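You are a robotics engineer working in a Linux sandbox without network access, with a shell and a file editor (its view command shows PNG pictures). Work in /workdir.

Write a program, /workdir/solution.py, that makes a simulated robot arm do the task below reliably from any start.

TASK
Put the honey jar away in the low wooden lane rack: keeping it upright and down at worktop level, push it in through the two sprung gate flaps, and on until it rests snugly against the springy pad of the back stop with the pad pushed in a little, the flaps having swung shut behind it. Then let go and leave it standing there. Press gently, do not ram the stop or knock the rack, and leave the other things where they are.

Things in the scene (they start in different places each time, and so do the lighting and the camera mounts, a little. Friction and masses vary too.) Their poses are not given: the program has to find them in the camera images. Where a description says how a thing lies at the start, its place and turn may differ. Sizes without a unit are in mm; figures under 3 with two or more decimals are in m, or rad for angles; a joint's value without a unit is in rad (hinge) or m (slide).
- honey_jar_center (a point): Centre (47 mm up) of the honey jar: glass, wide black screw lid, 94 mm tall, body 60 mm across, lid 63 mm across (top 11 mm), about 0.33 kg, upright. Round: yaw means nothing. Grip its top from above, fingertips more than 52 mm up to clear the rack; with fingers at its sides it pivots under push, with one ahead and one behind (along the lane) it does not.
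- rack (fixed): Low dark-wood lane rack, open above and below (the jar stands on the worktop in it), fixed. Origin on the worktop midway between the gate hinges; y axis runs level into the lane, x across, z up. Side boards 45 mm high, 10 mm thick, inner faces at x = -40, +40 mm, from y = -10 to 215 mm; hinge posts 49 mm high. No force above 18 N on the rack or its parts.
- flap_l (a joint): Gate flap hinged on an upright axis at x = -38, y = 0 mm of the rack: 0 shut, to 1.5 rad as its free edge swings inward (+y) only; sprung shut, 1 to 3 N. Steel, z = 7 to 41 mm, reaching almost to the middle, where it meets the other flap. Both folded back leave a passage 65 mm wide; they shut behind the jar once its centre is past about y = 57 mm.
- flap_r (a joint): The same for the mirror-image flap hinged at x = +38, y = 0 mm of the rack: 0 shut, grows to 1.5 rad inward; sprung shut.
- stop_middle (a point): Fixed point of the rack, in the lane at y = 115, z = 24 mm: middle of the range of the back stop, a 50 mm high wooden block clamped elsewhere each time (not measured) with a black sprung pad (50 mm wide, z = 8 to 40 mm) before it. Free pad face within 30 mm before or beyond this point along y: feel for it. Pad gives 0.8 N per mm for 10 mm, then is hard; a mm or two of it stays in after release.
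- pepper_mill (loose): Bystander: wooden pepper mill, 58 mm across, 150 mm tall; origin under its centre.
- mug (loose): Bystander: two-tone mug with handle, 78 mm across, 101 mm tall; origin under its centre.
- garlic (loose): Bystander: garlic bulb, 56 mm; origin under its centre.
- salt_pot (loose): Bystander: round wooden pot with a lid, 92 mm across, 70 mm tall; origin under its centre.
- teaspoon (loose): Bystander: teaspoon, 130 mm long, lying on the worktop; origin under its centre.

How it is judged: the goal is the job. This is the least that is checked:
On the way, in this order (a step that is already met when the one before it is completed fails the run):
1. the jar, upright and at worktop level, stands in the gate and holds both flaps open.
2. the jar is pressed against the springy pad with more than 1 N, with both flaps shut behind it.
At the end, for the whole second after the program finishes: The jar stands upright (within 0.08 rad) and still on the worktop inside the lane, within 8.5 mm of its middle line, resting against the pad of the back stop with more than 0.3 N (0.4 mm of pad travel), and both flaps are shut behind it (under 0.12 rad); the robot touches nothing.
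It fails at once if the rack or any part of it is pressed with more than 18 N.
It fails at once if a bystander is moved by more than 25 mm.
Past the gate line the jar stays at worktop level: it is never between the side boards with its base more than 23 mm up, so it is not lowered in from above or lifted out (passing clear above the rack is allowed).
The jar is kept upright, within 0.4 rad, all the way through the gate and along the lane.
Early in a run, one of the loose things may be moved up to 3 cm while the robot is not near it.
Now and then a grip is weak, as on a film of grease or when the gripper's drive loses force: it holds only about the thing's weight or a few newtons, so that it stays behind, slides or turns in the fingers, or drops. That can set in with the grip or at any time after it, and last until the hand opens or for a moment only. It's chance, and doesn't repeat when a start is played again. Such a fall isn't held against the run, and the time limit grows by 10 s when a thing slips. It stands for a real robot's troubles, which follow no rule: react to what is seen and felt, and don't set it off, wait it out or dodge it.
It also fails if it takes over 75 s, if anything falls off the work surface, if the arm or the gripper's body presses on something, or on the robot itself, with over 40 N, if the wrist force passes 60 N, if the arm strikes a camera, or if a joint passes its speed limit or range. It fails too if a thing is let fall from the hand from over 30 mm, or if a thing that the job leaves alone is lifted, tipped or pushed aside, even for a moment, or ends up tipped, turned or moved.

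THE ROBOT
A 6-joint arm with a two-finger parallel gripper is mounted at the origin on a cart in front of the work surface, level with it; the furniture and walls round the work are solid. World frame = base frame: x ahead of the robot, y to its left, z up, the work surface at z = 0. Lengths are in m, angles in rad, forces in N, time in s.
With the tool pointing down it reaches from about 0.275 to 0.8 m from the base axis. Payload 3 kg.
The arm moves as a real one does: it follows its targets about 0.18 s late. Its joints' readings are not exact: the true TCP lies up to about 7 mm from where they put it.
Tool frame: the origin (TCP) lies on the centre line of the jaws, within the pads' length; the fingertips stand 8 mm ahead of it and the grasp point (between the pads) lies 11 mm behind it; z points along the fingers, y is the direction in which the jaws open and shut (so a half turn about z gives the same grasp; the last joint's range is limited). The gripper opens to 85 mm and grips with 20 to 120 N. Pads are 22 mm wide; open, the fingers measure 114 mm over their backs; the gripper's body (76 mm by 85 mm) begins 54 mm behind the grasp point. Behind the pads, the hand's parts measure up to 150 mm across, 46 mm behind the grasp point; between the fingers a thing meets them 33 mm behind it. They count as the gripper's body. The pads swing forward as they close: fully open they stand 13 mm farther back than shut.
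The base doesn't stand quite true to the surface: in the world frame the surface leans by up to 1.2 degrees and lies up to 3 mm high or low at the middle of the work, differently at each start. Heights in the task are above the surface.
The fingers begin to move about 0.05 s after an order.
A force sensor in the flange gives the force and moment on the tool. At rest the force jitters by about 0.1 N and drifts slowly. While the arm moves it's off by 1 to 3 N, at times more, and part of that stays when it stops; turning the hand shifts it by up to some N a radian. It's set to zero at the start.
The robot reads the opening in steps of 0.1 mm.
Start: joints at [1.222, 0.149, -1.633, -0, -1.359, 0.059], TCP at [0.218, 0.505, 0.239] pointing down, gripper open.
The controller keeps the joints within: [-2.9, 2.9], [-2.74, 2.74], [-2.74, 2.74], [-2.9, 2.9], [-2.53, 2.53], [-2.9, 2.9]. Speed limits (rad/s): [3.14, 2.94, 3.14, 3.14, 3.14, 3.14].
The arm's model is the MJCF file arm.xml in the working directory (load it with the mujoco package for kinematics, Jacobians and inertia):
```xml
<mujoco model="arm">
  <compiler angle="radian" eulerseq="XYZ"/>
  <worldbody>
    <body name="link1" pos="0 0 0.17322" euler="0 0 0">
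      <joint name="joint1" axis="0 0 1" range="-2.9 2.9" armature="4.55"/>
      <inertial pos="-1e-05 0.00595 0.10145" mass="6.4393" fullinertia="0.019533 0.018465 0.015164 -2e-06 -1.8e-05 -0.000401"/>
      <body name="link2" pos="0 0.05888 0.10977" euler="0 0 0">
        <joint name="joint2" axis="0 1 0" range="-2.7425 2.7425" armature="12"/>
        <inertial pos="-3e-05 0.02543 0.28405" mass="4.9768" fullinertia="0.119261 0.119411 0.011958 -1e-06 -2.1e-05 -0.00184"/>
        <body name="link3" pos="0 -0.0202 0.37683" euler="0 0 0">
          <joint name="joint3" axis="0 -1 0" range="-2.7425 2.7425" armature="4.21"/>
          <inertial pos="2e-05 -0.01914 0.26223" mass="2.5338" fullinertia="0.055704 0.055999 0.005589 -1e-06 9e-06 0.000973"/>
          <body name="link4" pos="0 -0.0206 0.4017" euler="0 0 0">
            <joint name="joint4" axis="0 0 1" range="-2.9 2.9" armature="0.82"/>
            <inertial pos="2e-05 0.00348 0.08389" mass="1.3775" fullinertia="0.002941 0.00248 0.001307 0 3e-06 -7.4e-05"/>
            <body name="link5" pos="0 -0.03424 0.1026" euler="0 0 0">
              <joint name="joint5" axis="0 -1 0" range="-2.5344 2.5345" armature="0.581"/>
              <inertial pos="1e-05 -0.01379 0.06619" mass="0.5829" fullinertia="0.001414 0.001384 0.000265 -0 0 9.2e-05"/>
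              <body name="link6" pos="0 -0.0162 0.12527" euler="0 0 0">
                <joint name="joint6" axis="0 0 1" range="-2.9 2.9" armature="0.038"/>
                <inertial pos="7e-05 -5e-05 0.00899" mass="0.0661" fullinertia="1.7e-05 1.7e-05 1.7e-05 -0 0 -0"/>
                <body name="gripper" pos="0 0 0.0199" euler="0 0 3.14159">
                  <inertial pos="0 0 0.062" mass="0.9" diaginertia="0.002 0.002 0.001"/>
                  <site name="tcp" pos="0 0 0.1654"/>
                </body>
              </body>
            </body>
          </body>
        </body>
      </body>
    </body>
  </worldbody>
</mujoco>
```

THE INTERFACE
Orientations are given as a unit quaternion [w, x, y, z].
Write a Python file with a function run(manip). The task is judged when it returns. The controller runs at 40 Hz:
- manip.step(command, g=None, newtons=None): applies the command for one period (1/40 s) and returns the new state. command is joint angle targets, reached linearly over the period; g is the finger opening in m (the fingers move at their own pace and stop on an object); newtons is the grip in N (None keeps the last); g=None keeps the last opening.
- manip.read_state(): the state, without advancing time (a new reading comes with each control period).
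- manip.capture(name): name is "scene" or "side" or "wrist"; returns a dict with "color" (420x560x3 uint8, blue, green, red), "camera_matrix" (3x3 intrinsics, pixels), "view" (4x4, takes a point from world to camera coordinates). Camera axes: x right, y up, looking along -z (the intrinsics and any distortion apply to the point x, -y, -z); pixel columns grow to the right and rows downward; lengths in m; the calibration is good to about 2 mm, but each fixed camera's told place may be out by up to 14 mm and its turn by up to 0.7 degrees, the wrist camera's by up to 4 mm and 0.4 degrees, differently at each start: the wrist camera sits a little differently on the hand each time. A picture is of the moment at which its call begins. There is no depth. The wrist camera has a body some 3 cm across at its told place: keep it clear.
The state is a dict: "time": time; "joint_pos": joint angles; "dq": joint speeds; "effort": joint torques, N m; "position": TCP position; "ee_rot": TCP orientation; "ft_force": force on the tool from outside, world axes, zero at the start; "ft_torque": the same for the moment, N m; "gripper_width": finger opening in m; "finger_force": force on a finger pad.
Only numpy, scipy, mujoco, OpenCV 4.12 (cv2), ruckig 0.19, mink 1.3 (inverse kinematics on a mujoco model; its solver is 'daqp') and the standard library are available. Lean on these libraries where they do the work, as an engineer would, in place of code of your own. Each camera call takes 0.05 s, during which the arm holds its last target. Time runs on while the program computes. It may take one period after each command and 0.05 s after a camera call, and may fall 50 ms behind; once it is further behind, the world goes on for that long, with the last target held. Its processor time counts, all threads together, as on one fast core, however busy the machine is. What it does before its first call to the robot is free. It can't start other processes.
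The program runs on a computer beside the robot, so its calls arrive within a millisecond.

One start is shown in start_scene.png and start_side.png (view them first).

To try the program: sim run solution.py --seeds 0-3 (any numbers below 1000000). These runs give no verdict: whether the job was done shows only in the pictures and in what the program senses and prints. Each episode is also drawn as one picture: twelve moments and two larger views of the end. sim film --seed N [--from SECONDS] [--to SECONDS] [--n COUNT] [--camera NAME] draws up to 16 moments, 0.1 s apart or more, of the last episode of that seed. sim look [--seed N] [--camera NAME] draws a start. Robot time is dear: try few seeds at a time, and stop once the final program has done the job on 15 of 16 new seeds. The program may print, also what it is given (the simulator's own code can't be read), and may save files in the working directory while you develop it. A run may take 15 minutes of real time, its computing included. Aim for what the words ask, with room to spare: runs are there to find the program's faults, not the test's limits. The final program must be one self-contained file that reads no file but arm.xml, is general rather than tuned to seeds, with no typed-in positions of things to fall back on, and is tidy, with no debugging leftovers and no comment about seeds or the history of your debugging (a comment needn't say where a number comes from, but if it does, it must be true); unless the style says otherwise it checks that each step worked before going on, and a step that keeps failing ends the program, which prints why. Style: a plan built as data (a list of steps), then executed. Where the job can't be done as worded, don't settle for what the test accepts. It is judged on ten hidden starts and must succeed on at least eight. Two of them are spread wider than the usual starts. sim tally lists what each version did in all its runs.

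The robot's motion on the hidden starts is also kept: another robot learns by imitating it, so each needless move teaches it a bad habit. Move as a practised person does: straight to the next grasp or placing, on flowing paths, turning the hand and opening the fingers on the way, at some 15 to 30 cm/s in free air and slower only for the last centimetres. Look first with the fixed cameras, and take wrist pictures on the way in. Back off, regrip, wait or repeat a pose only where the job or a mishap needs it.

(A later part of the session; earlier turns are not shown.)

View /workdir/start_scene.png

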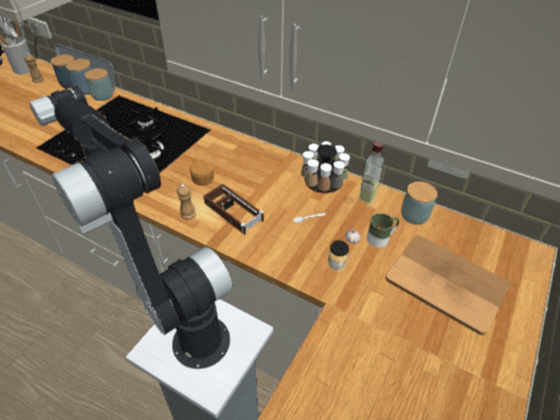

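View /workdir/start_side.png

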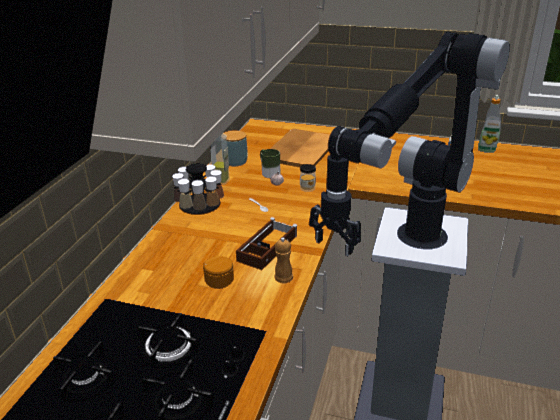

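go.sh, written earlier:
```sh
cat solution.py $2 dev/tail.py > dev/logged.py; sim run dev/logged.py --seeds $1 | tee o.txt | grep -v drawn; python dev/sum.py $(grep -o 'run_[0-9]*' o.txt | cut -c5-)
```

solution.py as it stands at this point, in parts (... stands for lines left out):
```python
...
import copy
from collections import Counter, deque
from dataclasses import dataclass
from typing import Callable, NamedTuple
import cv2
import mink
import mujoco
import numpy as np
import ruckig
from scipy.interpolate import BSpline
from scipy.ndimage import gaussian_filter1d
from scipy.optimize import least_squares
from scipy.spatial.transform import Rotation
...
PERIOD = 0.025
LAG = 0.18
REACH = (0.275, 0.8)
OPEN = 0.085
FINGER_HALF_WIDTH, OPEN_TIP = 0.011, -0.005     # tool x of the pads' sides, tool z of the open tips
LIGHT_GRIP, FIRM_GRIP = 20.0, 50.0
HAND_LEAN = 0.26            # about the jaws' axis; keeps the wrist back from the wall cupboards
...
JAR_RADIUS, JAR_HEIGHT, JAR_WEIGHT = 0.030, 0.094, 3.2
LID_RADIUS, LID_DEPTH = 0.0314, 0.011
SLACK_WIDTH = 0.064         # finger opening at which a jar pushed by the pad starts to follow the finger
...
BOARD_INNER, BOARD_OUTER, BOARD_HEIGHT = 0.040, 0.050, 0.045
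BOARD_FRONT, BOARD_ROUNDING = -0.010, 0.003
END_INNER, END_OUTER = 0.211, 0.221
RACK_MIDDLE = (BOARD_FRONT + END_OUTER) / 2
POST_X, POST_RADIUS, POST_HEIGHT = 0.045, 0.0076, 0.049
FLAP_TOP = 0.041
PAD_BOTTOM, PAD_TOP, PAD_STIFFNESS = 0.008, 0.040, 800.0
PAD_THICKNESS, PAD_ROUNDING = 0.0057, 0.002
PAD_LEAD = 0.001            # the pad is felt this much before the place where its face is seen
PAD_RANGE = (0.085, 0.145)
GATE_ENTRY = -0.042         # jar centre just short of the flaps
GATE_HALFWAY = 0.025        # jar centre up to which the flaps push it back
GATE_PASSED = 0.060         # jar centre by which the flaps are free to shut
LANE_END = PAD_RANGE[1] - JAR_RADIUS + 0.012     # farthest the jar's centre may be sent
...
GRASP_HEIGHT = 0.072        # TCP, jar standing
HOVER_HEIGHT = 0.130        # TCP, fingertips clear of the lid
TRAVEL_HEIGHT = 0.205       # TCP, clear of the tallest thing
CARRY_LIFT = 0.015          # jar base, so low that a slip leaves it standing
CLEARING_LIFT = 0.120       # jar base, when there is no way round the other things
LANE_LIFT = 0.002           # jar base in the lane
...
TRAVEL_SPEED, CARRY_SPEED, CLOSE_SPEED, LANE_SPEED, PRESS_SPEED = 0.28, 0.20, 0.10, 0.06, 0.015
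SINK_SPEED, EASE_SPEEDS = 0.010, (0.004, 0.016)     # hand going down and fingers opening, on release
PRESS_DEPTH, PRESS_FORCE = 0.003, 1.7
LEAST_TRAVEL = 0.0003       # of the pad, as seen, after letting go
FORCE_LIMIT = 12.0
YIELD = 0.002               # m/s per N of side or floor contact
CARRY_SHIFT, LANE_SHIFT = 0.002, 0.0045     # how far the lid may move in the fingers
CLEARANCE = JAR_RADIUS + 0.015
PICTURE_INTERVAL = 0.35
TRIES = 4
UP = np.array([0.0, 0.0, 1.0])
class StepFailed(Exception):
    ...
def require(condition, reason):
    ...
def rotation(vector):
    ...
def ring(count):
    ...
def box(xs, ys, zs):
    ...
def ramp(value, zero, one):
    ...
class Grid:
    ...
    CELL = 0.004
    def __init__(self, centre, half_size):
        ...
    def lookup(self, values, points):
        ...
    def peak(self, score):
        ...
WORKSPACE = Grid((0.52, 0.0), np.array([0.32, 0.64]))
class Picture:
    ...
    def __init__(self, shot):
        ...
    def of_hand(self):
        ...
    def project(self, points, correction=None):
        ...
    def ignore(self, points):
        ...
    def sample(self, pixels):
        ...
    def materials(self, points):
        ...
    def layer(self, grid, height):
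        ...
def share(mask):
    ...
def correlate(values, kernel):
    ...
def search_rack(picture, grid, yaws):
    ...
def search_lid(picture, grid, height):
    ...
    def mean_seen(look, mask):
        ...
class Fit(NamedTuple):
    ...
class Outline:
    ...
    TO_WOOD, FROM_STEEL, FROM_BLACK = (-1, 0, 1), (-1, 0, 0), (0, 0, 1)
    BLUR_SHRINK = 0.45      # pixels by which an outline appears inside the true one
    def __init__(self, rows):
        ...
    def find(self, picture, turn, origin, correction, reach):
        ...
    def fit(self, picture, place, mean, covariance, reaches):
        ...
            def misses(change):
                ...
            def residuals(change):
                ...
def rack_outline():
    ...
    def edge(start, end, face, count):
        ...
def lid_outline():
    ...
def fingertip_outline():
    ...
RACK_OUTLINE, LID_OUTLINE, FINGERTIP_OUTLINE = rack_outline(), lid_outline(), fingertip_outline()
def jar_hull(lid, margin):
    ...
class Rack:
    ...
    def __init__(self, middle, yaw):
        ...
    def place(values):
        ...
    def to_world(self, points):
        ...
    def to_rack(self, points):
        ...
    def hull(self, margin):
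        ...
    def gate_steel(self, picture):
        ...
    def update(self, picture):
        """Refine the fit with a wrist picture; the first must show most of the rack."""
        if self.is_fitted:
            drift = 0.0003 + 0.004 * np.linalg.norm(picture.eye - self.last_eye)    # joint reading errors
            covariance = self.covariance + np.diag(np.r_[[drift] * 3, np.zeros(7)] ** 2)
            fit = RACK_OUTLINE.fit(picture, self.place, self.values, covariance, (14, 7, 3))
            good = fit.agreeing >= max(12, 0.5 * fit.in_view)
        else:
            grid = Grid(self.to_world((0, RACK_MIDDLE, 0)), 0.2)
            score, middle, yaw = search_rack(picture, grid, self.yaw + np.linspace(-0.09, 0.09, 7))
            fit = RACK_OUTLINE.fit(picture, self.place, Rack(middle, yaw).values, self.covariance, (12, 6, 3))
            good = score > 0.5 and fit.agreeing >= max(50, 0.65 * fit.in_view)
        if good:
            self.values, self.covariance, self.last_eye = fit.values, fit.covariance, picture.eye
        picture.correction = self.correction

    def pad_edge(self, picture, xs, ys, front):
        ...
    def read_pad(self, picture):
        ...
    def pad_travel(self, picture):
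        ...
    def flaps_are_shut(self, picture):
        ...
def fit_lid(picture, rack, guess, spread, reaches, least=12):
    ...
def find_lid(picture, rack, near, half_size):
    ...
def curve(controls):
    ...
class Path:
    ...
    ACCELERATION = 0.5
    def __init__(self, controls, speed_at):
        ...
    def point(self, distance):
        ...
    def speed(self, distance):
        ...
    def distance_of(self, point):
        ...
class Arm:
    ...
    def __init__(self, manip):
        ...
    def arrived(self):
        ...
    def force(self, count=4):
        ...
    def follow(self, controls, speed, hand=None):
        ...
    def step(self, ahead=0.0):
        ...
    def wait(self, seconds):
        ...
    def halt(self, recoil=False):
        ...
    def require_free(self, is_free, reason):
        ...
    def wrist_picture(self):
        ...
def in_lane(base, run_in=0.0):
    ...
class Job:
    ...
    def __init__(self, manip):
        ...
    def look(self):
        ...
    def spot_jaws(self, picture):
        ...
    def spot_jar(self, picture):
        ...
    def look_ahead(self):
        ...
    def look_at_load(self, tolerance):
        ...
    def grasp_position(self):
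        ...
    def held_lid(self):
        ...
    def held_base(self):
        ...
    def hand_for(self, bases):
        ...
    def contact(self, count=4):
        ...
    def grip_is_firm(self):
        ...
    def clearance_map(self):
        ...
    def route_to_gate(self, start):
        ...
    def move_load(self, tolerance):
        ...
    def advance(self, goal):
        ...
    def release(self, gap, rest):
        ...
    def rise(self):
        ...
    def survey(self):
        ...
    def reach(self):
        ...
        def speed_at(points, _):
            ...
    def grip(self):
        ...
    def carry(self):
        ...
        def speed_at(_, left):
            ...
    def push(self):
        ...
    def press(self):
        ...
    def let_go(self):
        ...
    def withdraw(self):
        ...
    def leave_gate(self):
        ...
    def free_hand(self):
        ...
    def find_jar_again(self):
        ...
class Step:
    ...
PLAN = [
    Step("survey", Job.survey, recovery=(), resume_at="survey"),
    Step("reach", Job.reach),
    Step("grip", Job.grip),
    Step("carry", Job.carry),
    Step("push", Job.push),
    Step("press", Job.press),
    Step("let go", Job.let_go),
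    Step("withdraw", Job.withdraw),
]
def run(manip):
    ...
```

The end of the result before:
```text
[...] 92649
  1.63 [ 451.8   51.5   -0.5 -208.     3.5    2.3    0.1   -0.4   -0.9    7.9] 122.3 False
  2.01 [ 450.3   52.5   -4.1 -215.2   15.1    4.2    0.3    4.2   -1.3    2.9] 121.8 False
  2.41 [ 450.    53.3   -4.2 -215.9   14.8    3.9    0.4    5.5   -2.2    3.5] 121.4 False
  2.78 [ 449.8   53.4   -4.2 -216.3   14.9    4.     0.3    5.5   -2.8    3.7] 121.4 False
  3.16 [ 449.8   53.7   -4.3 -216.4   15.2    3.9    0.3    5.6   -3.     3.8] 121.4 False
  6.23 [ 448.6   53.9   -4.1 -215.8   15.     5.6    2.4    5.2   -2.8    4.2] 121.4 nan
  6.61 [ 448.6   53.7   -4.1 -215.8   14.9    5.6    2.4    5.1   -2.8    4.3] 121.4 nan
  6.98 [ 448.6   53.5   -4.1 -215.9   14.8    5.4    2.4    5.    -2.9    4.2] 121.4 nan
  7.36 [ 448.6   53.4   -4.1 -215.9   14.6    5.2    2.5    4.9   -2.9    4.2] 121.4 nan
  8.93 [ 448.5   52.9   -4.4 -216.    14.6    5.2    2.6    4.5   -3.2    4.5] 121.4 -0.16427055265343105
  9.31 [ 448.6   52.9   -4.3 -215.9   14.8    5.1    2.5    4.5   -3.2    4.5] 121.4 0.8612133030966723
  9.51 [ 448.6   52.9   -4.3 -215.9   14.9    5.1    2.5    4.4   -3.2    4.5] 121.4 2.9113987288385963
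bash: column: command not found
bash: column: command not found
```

```bash
cd /workdir; sed -i 's/max(12, 0.5 \* fit.in_view)/max(12, 0.35 * fit.in_view)/' solution.py; python dev/coarse.py scene $(for i in $(seq 5 46); do echo pics/look_$i.png; done) > c.txt; grep -o '^\[[^]]*\]' c.txt | tr '\n' ' '; grep -o "lid.\{12\}" c.txt| sort | tr '\n' ' '; echo; sh dev/go.sh 21,26,44 dev/route.py
```

```text
[0.98 0.07] [1.   0.11] [0.99 0.12] [0.98 0.08] [1.   0.11] [1.   0.14] [1.   0.03] [1.   0.09] [1.   0.07] [1.   0.12] [1.  0.1] [1.   0.14] [1.   0.07] [1.   0.11] [0.95 0.08] [1.   0.14] [1.   0.15] [1.   0.02] [1.   0.12] [0.98 0.04] [1.   0.13] [1.   0.07] [1.   0.14] [1.   0.08] [1.   0.08] [1.   0.12] [1.   0.12] [0.99 0.09] [1.   0.13] [1.   0.02] [0.99 0.04] [1.   0.13] [1.   0.12] [0.98 0.09] [1.   0.13] [1.   0.11] [1.   0.03] [1.   0.09] [1.   0.13] [1.   0.07] [1.   0.13] [1.   0.05] lid 0.89 (0.48) lid 0.94 (0.50) lid 0.95 (0.56) lid 0.96 (0.51) lid 0.97 (0.45) lid 0.97 (0.45) lid 0.97 (0.46) lid 0.97 (0.46) lid 0.97 (0.46) lid 0.97 (0.54) lid 0.98 (0.43) lid 0.98 (0.45) lid 0.98 (0.48) lid 0.98 (0.50) lid 0.98 (0.51) lid 0.98 (0.52) lid 0.98 (0.52) lid 0.98 (0.54) lid 0.98 (0.54) lid 0.98 (0.55) lid 0.98 (0.61) lid 0.99 (0.42) lid 0.99 (0.44) lid 0.99 (0.45) lid 0.99 (0.45) lid 0.99 (0.46) lid 0.99 (0.46) lid 0.99 (0.47) lid 0.99 (0.47) lid 0.99 (0.52) lid 0.99 (0.53) lid 0.99 (0.59) lid 0.99 (0.60) lid 1.00 (0.40) lid 1.00 (0.43) lid 1.00 (0.44) lid 1.00 (0.45) lid 1.00 (0.46) lid 1.00 (0.47) lid 1.00 (0.49) lid 1.00 (0.50) lid 1.00 (0.52) 
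seed 21: ran (14.77 s, 0.15 s of it while the program computed)
  peaks (forces smoothed over 0.04 s; joint_speed as a share of its limit): {'wrist_N': 11.43, 'joint_speed': 0.36}
  printed:
      start [ 174.9 -434.2   -2. ] clear 30 top 17
    The jar is put away, 0.0 mm off the middle line, with the pad in by 0.77 mm.
    data/run_15352.pkl survey@0.00 reach@0.14 grip@4.78 carry@5.22 push@8.25 press@10.57 let go@11.07 withdraw@12.57
seed 26: ran (13.45 s, 0.15 s of it while the program computed)
  peaks (forces smoothed over 0.04 s; joint_speed as a share of its limit): {'wrist_N': 11.39, 'joint_speed': 0.32}
  printed:
      start [ -43.7 -188.7   -1.1] clear 32 top 11
    The jar is put away, 0.8 mm off the middle line, with the pad in by 0.83 mm.
    data/run_84926.pkl survey@0.00 reach@0.13 grip@4.17 carry@4.62 push@6.67 press@9.28 let go@9.80 withdraw@11.22
seed 44: ran (12.77 s, 0.07 s of it while the program computed)
  peaks (forces smoothed over 0.04 s; joint_speed as a share of its limit): {'wrist_N': 25.23, 'joint_speed': 0.31}
  printed:
      start [-65.8 -75.5  -1.5] clear 29 top 15
    The jar is put away, 1.4 mm off the middle line, with the pad in by 1.11 mm.
    data/run_43575.pkl survey@0.00 reach@0.12 grip@4.50 carry@4.95 push@6.30 press@8.10 let go@8.53 withdraw@10.55
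3 run
15352 gate |x|max 0.5 z 1.5..3.6 Fside 2.1 Falong 6.0 Fup 0.8 | press 2.2 touchdown -1.0 minTCP 64 pad 123 lean [-9. 22.  2.  6. -7. -0.]
84926 gate |x|max 3.0 z -0.5..5.3 Fside 1.9 Falong 4.7 Fup 1.7 | press 2.6 touchdown -0.5 minTCP 65 pad 134 lean [-8.  6. -2. -1. -3.  5.]
43575 gate |x|max 0.3 z 1.8..3.5 Fside 1.8 Falong 4.7 Fup 0.7 | press 2.2 touchdown -1.1 minTCP 63 pad 94 lean [-14.  -3.  -3.   5.  -6.  13.]
```

```bash
cd /workdir; python dev/show.py 84926 5.9 7.6 3 | cut -c1-110|grep -v pic; python dev/show.py 43575 8.3 10.6 3 | cut -c1-110|grep -v pic;  python dev/show.py 43575 0 12 9999 | cut -c1-150; python - <<'E'
import pickle,numpy as np
for f in("15352","84926","43575"):
    log,p=pickle.load(open("/workdir/data/run_%s.pkl"%f,"rb"));t=np.array([l["time"] for l in log]);d=np.diff(t)
    print([(round(t[i],2),round(d[i],3)) for i in np.where((d>.0251)&(abs(d-.075)>1e-4))[0]])
E
```

View /workdir/pics/z.png

```text
5.90 carry   [478.9 -39.5  80.3] w61.7 ff56 [-58.8 -83.7  12.6] c [-0.8 -0.3  1.3] n [0.0 0.0]
5.97 carry   [491.4 -34.6  79.7] w61.7 ff56 [-45.9 -79.1  12.2] c [-1.2  0.3 -0.4] n [0.0 0.0]
6.05 carry   [502.4 -30.6  78.7] w61.7 ff56 [-34.0 -75.6  11.5] c [0.2 0.3 0.4] n [0.0 0.0]
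6.17 carry   [516.6 -24.0  76.8] w61.7 ff56 [-23.9 -71.7   9.8] c [-0.7 -0.4 -1.1] n [0.0 0.0]
6.25 carry   [523.1 -20.1  75.9] w61.7 ff56 [-10.8 -65.8   8.1] c [-0.0  0.2 -0.3] n [0.0 0.0]
6.33 carry   [526.9 -16.1  74.8] w61.7 ff56 [ -5.9 -62.2   7.2] c [-0.2 -0.2  0.3] n [0.0 0.0]
6.40 carry   [528.5 -11.7  73.7] w61.7 ff56 [ -3.5 -58.0   6.1] c [ 0.3 -0.1  0.2] n [0.0 0.0]
6.47 carry   [529.2  -7.5  72.9] w61.7 ff56 [ -2.3 -53.8   5.2] c [0.2 0.1 0.2] n [0.0 0.0]
6.60 carry   [530.4  -0.2  72.6] w61.7 ff56 [ -0.7 -46.7   4.6] c [-0.5  0.1 -0.3] n [0.0 0.0]
6.67 carry   [530.9   4.2  72.7] w61.7 ff56 [  0.2 -42.4   4.7] c [-0.3 -1.2  0.2] n [0.0 0.0]
6.75 push    [531.5   8.8  72.9] w61.7 ff56 [  1.0 -37.9   4.9] c [-0.7 -0.0 -0.1] n [0.0 0.0]
6.83 push    [532.0  13.4  73.0] w61.7 ff56 [  1.7 -33.3   5.1] c [ 0.3 -1.0  0.4] n [0.0 0.0]
6.95 push    [532.5  21.0  73.2] w61.7 ff56 [  2.8 -25.9   5.3] c [ 0.0 -2.0 -0.3] n [0.0 0.0]
7.03 push    [532.0  25.3  72.8] w61.7 ff56 [  2.9 -21.5   5.1] c [ 0.7 -2.9 -0.0] n [0.0 0.0]
7.10 push    [530.9  29.6  71.9] w61.7 ff56 [  2.2 -17.1   4.3] c [ 1.6 -3.4  0.3] n [0.0 0.0]
7.17 push    [529.7  34.0  71.1] w61.7 ff56 [  1.3 -12.6   3.5] c [ 0.8 -3.7  0.7] n [0.0 0.0]
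7.30 push    [528.2  41.5  70.2] w61.7 ff56 [ 0.7 -8.3  2.8] c [-0.8 -3.9  0.2] n [0.0 0.0]
7.38 push    [527.9  46.0  70.1] w61.7 ff56 [ 0.1 -0.6  2.3] c [-0.7 -4.2  0.3] n [0.0 0.0]
7.45 push    [527.8  50.6  70.1] w61.7 ff56 [0.4 4.0 2.4] c [-0.6 -3.1  0.1] n [0.0 0.0]
7.53 push    [527.7  55.2  70.2] w61.7 ff56 [0.5 8.6 2.5] c [ 1.4 -3.4  0.1] n [0.0 0.0]
7.60 push    [527.4  59.8  70.2] w61.7 ff56 [ 0.6 13.2  2.5] c [ 0.9 -2.7 -0.2] n [0.0 0.0]
8.30 press   [443.3 -23.0  71.3] w61.7 ff56 [ 0.1 65.1  2.1] c [ 0.0 -1.9 -0.7] n [0.0 0.0]
8.47 press   [443.2 -22.3  71.3] w61.7 ff56 [ 0.1 66.0  2.4] c [-0.0 -2.2 -0.3] n [0.0 0.0]
8.55 let go  [443.2 -22.3  71.3] w61.7 ff56 [ 0.2 66.1  2.4] c [ 0.2 -2.6  0.1] n [0.0 0.0]
8.62 let go  [443.2 -22.3  71.2] w61.7 ff56 [ 0.1 66.1  2.3] c [-0.1 -2.6  0.4] n [0.0 0.0]
8.70 let go  [443.3 -22.2  71.2] w61.7 ff56 [ 0.2 66.1  2.3] c [-0.2 -2.6  0.8] n [0.0 0.0]
8.78 let go  [443.4 -22.2  71.1] w61.7 ff56 [ 0.3 66.1  2.3] c [-0.3 -2.2  0.7] n [0.0 0.0]
8.85 let go  [443.6 -22.2  71.0] w61.7 ff56 [ 0.5 66.1  2.1] c [-0.6 -2.2  0.6] n [0.0 0.0]
8.93 let go  [443.8 -22.2  70.9] w61.7 ff56 [ 0.6 66.1  2.0] c [-0.7 -1.7  0.5] n [0.0 0.0]
9.00 let go  [444.1 -22.3  70.7] w61.7 ff56 [ 0.9 66.0  1.8] c [-0.9 -2.2  0.1] n [0.0 0.0]
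9.07 let go  [444.2 -22.3  69.9] w61.7 ff56 [ 1.0 66.0  1.3] c [-0.7 -2.1  1.1] n [0.0 0.0]
9.15 let go  [444.2 -22.3  68.6] w61.7 ff56 [ 1.0 66.0  0.1] c [ 0.3 -1.9  1.2] n [0.0 0.0]
9.22 let go  [444.5 -22.4  67.7] w61.7 ff58 [ 1.1 66.0 -1.1] c [ 1.5 -1.5 11.8] n [0.0 0.0]
9.30 let go  [444.8 -22.4  67.2] w63.1 ff4 [ 1.5 65.8 -1.5] c [-2.2 -0.0 19.5] n [0.0 0.0]
9.38 let go  [444.5 -22.4  66.3] w64.3 ff0 [ 1.4 65.9 -2.4] c [ 0.2 -0.5  5.0] n [0.0 0.0]
9.45 let go  [444.0 -22.4  64.8] w65.5 ff1 [ 1.0 65.9 -3.6] c [ 0.5 -0.3  4.5] n [0.0 0.0]
9.53 let go  [443.4 -22.4  63.6] w66.7 ff0 [ 0.5 66.0 -5.0] c [ 0.2 -0.2  3.9] n [0.0 0.0]
9.60 let go  [443.1 -22.4  63.0] w67.9 ff0 [ 0.1 66.1 -5.8] c [0.3 0.4 3.9] n [0.0 0.0]
9.68 let go  [443.0 -22.4  62.8] w68.6 ff0 [-0.1 66.2 -6.1] c [0.2 0.4 3.7] n [0.0 0.0]
9.75 let go  [443.0 -22.4  62.7] w68.9 ff0 [-0.1 66.2 -6.2] c [0.0 0.2 3.5] n [0.0 0.0]
9.82 let go  [443.0 -22.4  62.7] w69.2 ff0 [-0.0 66.1 -6.2] c [0.1 0.6 3.7] n [0.0 0.0]
9.90 let go  [443.0 -22.4  62.7] w69.6 ff0 [-0.0 66.1 -6.2] c [0.1 0.6 3.6] n [0.0 0.0]
9.97 let go  [443.0 -22.4  62.7] w69.8 ff0 [-0.1 66.1 -6.2] c [0.1 0.4 3.7] n [0.0 0.0]
10.05 let go  [443.0 -22.2  62.7] w70.1 ff0 [-0.0 66.2 -6.2] c [-0.0  0.3  3.6] n [0.0 0.0]
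10.12 let go  [443.0 -22.0  62.6] w70.5 ff0 [-0.0 66.5 -6.3] c [-0.1  0.6  3.8] n [0.0 0.0]
10.20 let go  [443.0 -22.0  62.6] w70.7 ff0 [-0.0 66.5 -6.3] c [0.0 0.2 3.7] n [0.0 0.0]
10.28 let go  [443.0 -22.0  62.6] w71.0 ff0 [-0.0 66.5 -6.3] c [0.0 0.4 3.7] n [0.0 0.0]
10.35 let go  [443.0 -22.0  62.6] w71.3 ff0 [-0.0 66.5 -6.3] c [0.1 0.0 3.6] n [0.0 0.0]
10.43 let go  [443.0 -22.0  62.6] w71.7 ff0 err [-0.0 -0.0 -0.0] [ 0.4 -2.2  0.8]
10.55 let go  [443.0 -22.0  62.6] w84.8 ff0 err [-0.0 -0.0 -0.0] [ 0.4 -1.9  0.8]
0.15 reach   [218.0 504.7 238.8] w85.4 ff0 err [-0.0  0.0  0.0] [0.1 0.0 0.0]
pic 2.20 [449.5 -90.3  -0.8 184.2  -8.2   2.1   0.0   2.3  -0.6   9.3] lid [ 432.0 -192.0   94.0] held None [98.6]
pic 2.60 [448.5 -89.9   0.2 181.0 -17.1   1.9  -0.1   2.3  -4.3  11.1] lid [ 432.0 -192.0   94.0] held None [98.2]
pic 2.98 [448.0 -87.9   0.1 180.1 -17.2   2.7  -0.3   2.9  -4.7  15.8] lid [ 403.6 -195.1   94.7] held None [97.7]
pic 3.35 [447.5 -86.9   0.5 180.1 -18.5   3.8   0.5   2.2  -5.0  20.1] lid [ 395.4 -171.3   92.6] held None [97.7]
pic 3.73 [448.9 -87.2  -0.2 179.4 -16.4  -0.4  -2.6   3.1  -5.6  15.5] lid [ 396.9 -171.9   93.2] held None [97.7]
pic 4.10 [448.2 -86.7  -0.2 179.5 -15.5  -0.3  -1.9   4.2  -5.4  14.0] lid [ 396.5 -171.6   93.4] held None [97.7]
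pic 4.53 [448.2 -86.7  -0.2 179.5 -15.5  -0.3  -1.9   4.2  -5.4  14.0] lid [ 396.7 -171.4   93.7] held None [97.7]
pic 4.90 [448.2 -86.7  -0.2 179.5 -15.5  -0.3  -1.9   4.2  -5.4  14.0] lid [ 396.7 -171.4   93.7] held [  0.4  -3.3 -24.8] [97.7]
pic 5.30 [448.6 -86.5  -0.5 179.1 -14.7  -1.9  -2.7   4.5  -5.9  13.5] lid [ 396.7 -171.4   93.7] held [  0.4  -3.3 -24.8] [97.7]
pic 5.67 [448.6 -86.5  -0.5 179.1 -14.7  -1.9  -2.7   4.5  -5.9  13.5] lid [ 396.7 -171.4   93.7] held [  0.4  -3.3 -24.8] [97.7]
pic 6.05 [448.6 -86.5  -0.4 179.0 -14.5  -1.9  -2.8   4.6  -6.0  13.5] lid [ 396.7 -171.4   93.7] held [  0.4  -3.3 -24.8] [97.7]
pic 6.42 [448.6 -86.6  -0.3 179.1 -14.3  -2.1  -3.0   4.7  -5.9  13.4] lid [ 396.7 -171.4   93.7] held [  0.4  -3.3 -24.8] [97.7]
pic 6.80 [448.6 -86.6  -0.2 179.1 -14.1  -2.4  -3.2   4.8  -5.9  13.3] lid [ 396.7 -171.4   93.7] held [  0.4  -3.3 -24.8] [97.7]
pic 7.17 [448.6 -86.6   0.1 178.9 -13.8  -2.7  -3.4   5.1  -6.0  13.2] lid [ 396.7 -171.4   93.7] held [  0.4  -3.3 -24.8] [94.5]
pic 7.55 [448.7 -86.5   0.2 178.9 -13.8  -2.8  -3.5   5.2  -6.1  13.2] lid [ 396.7 -171.4   93.7] held [  0.4  -3.3 -24.8] [94.3]
pic 7.92 [448.6 -86.5   0.2 179.0 -13.8  -2.8  -3.5   5.3  -6.1  13.1] lid [ 396.7 -171.4   93.7] held [  0.4  -3.3 -24.8] [94.4]
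pic 8.30 [448.6 -86.5   0.0 179.0 -14.0  -2.8  -3.4   5.1  -6.1  13.1] lid [ 396.7 -171.4   93.7] held [  0.4  -3.3 -24.8] [94.4]
pic 8.40 [448.6 -86.5  -0.1 179.0 -14.0  -2.8  -3.4   5.0  -6.1  13.1] lid [ 396.7 -171.4   93.7] held [  0.4  -3.3 -24.8] [94.4]
pic 10.47 [448.6 -86.6  -0.2 179.1 -14.2  -2.7  -3.3   4.8  -6.1  13.2] lid [436.7 -20.1  95.4] held None [94.4]
pic 11.43 [448.6 -86.6  -0.2 179.1 -14.2  -2.7  -3.3   4.8  -6.1  13.2] lid [436.7 -20.1  95.4] held None [94.4]
[(np.float64(1.67), np.float64(0.133))]
[(np.float64(1.86), np.float64(0.142))]
[]
```

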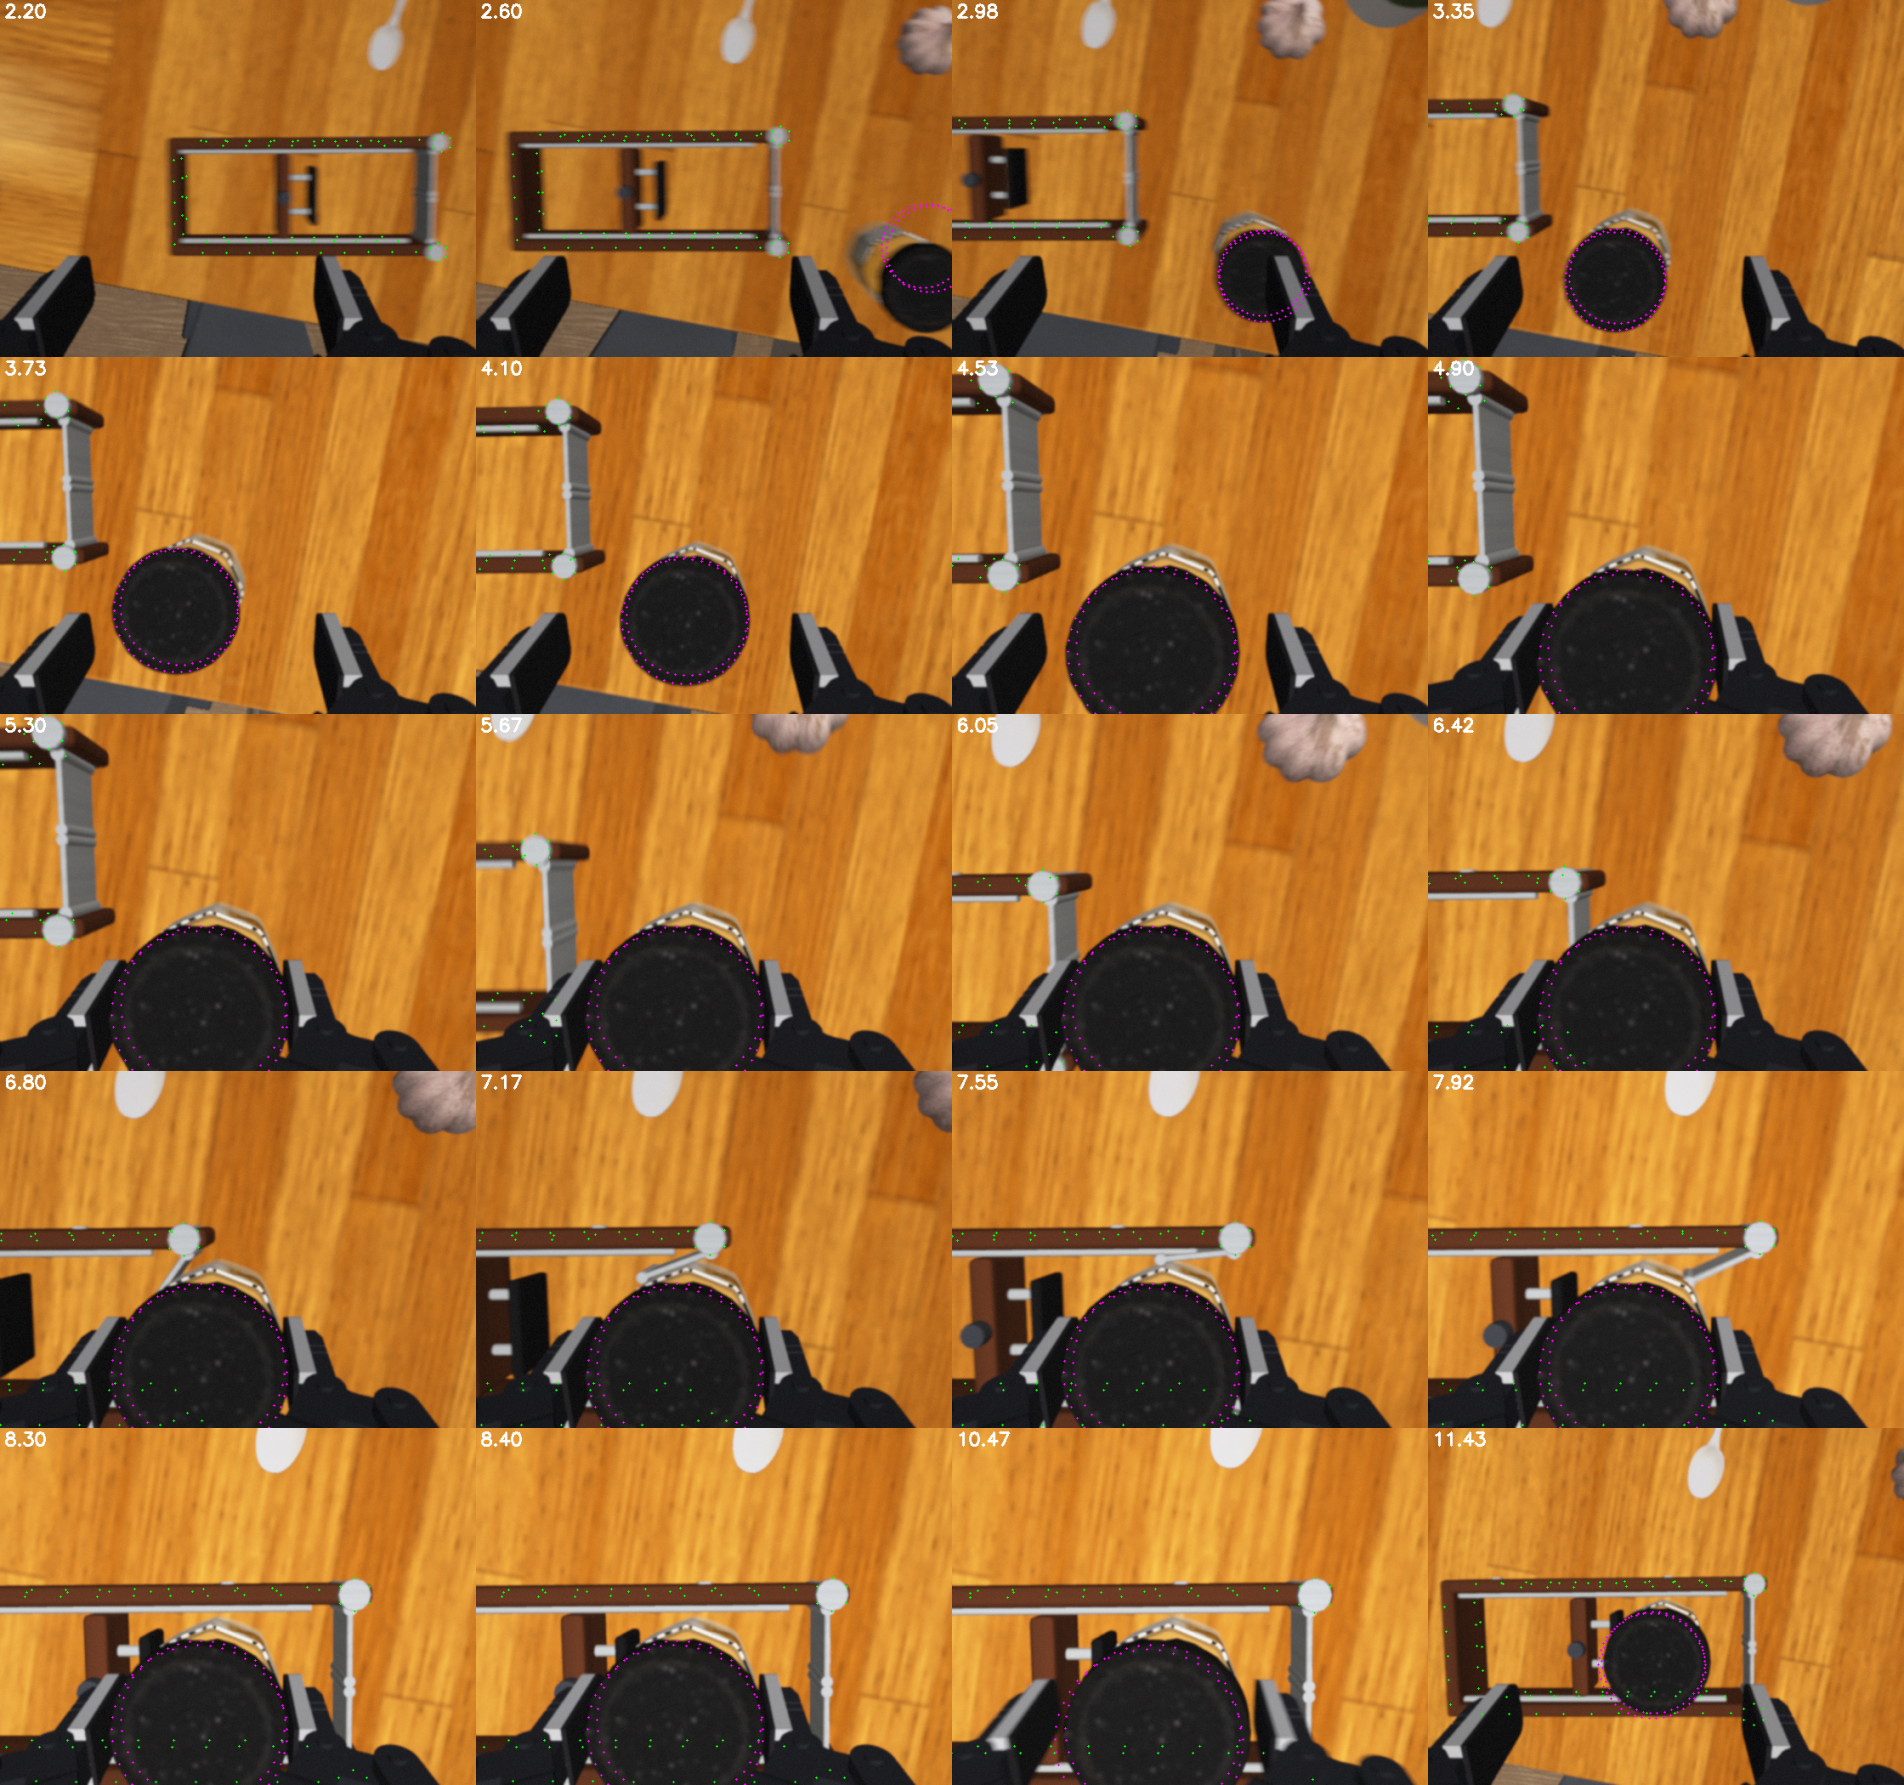

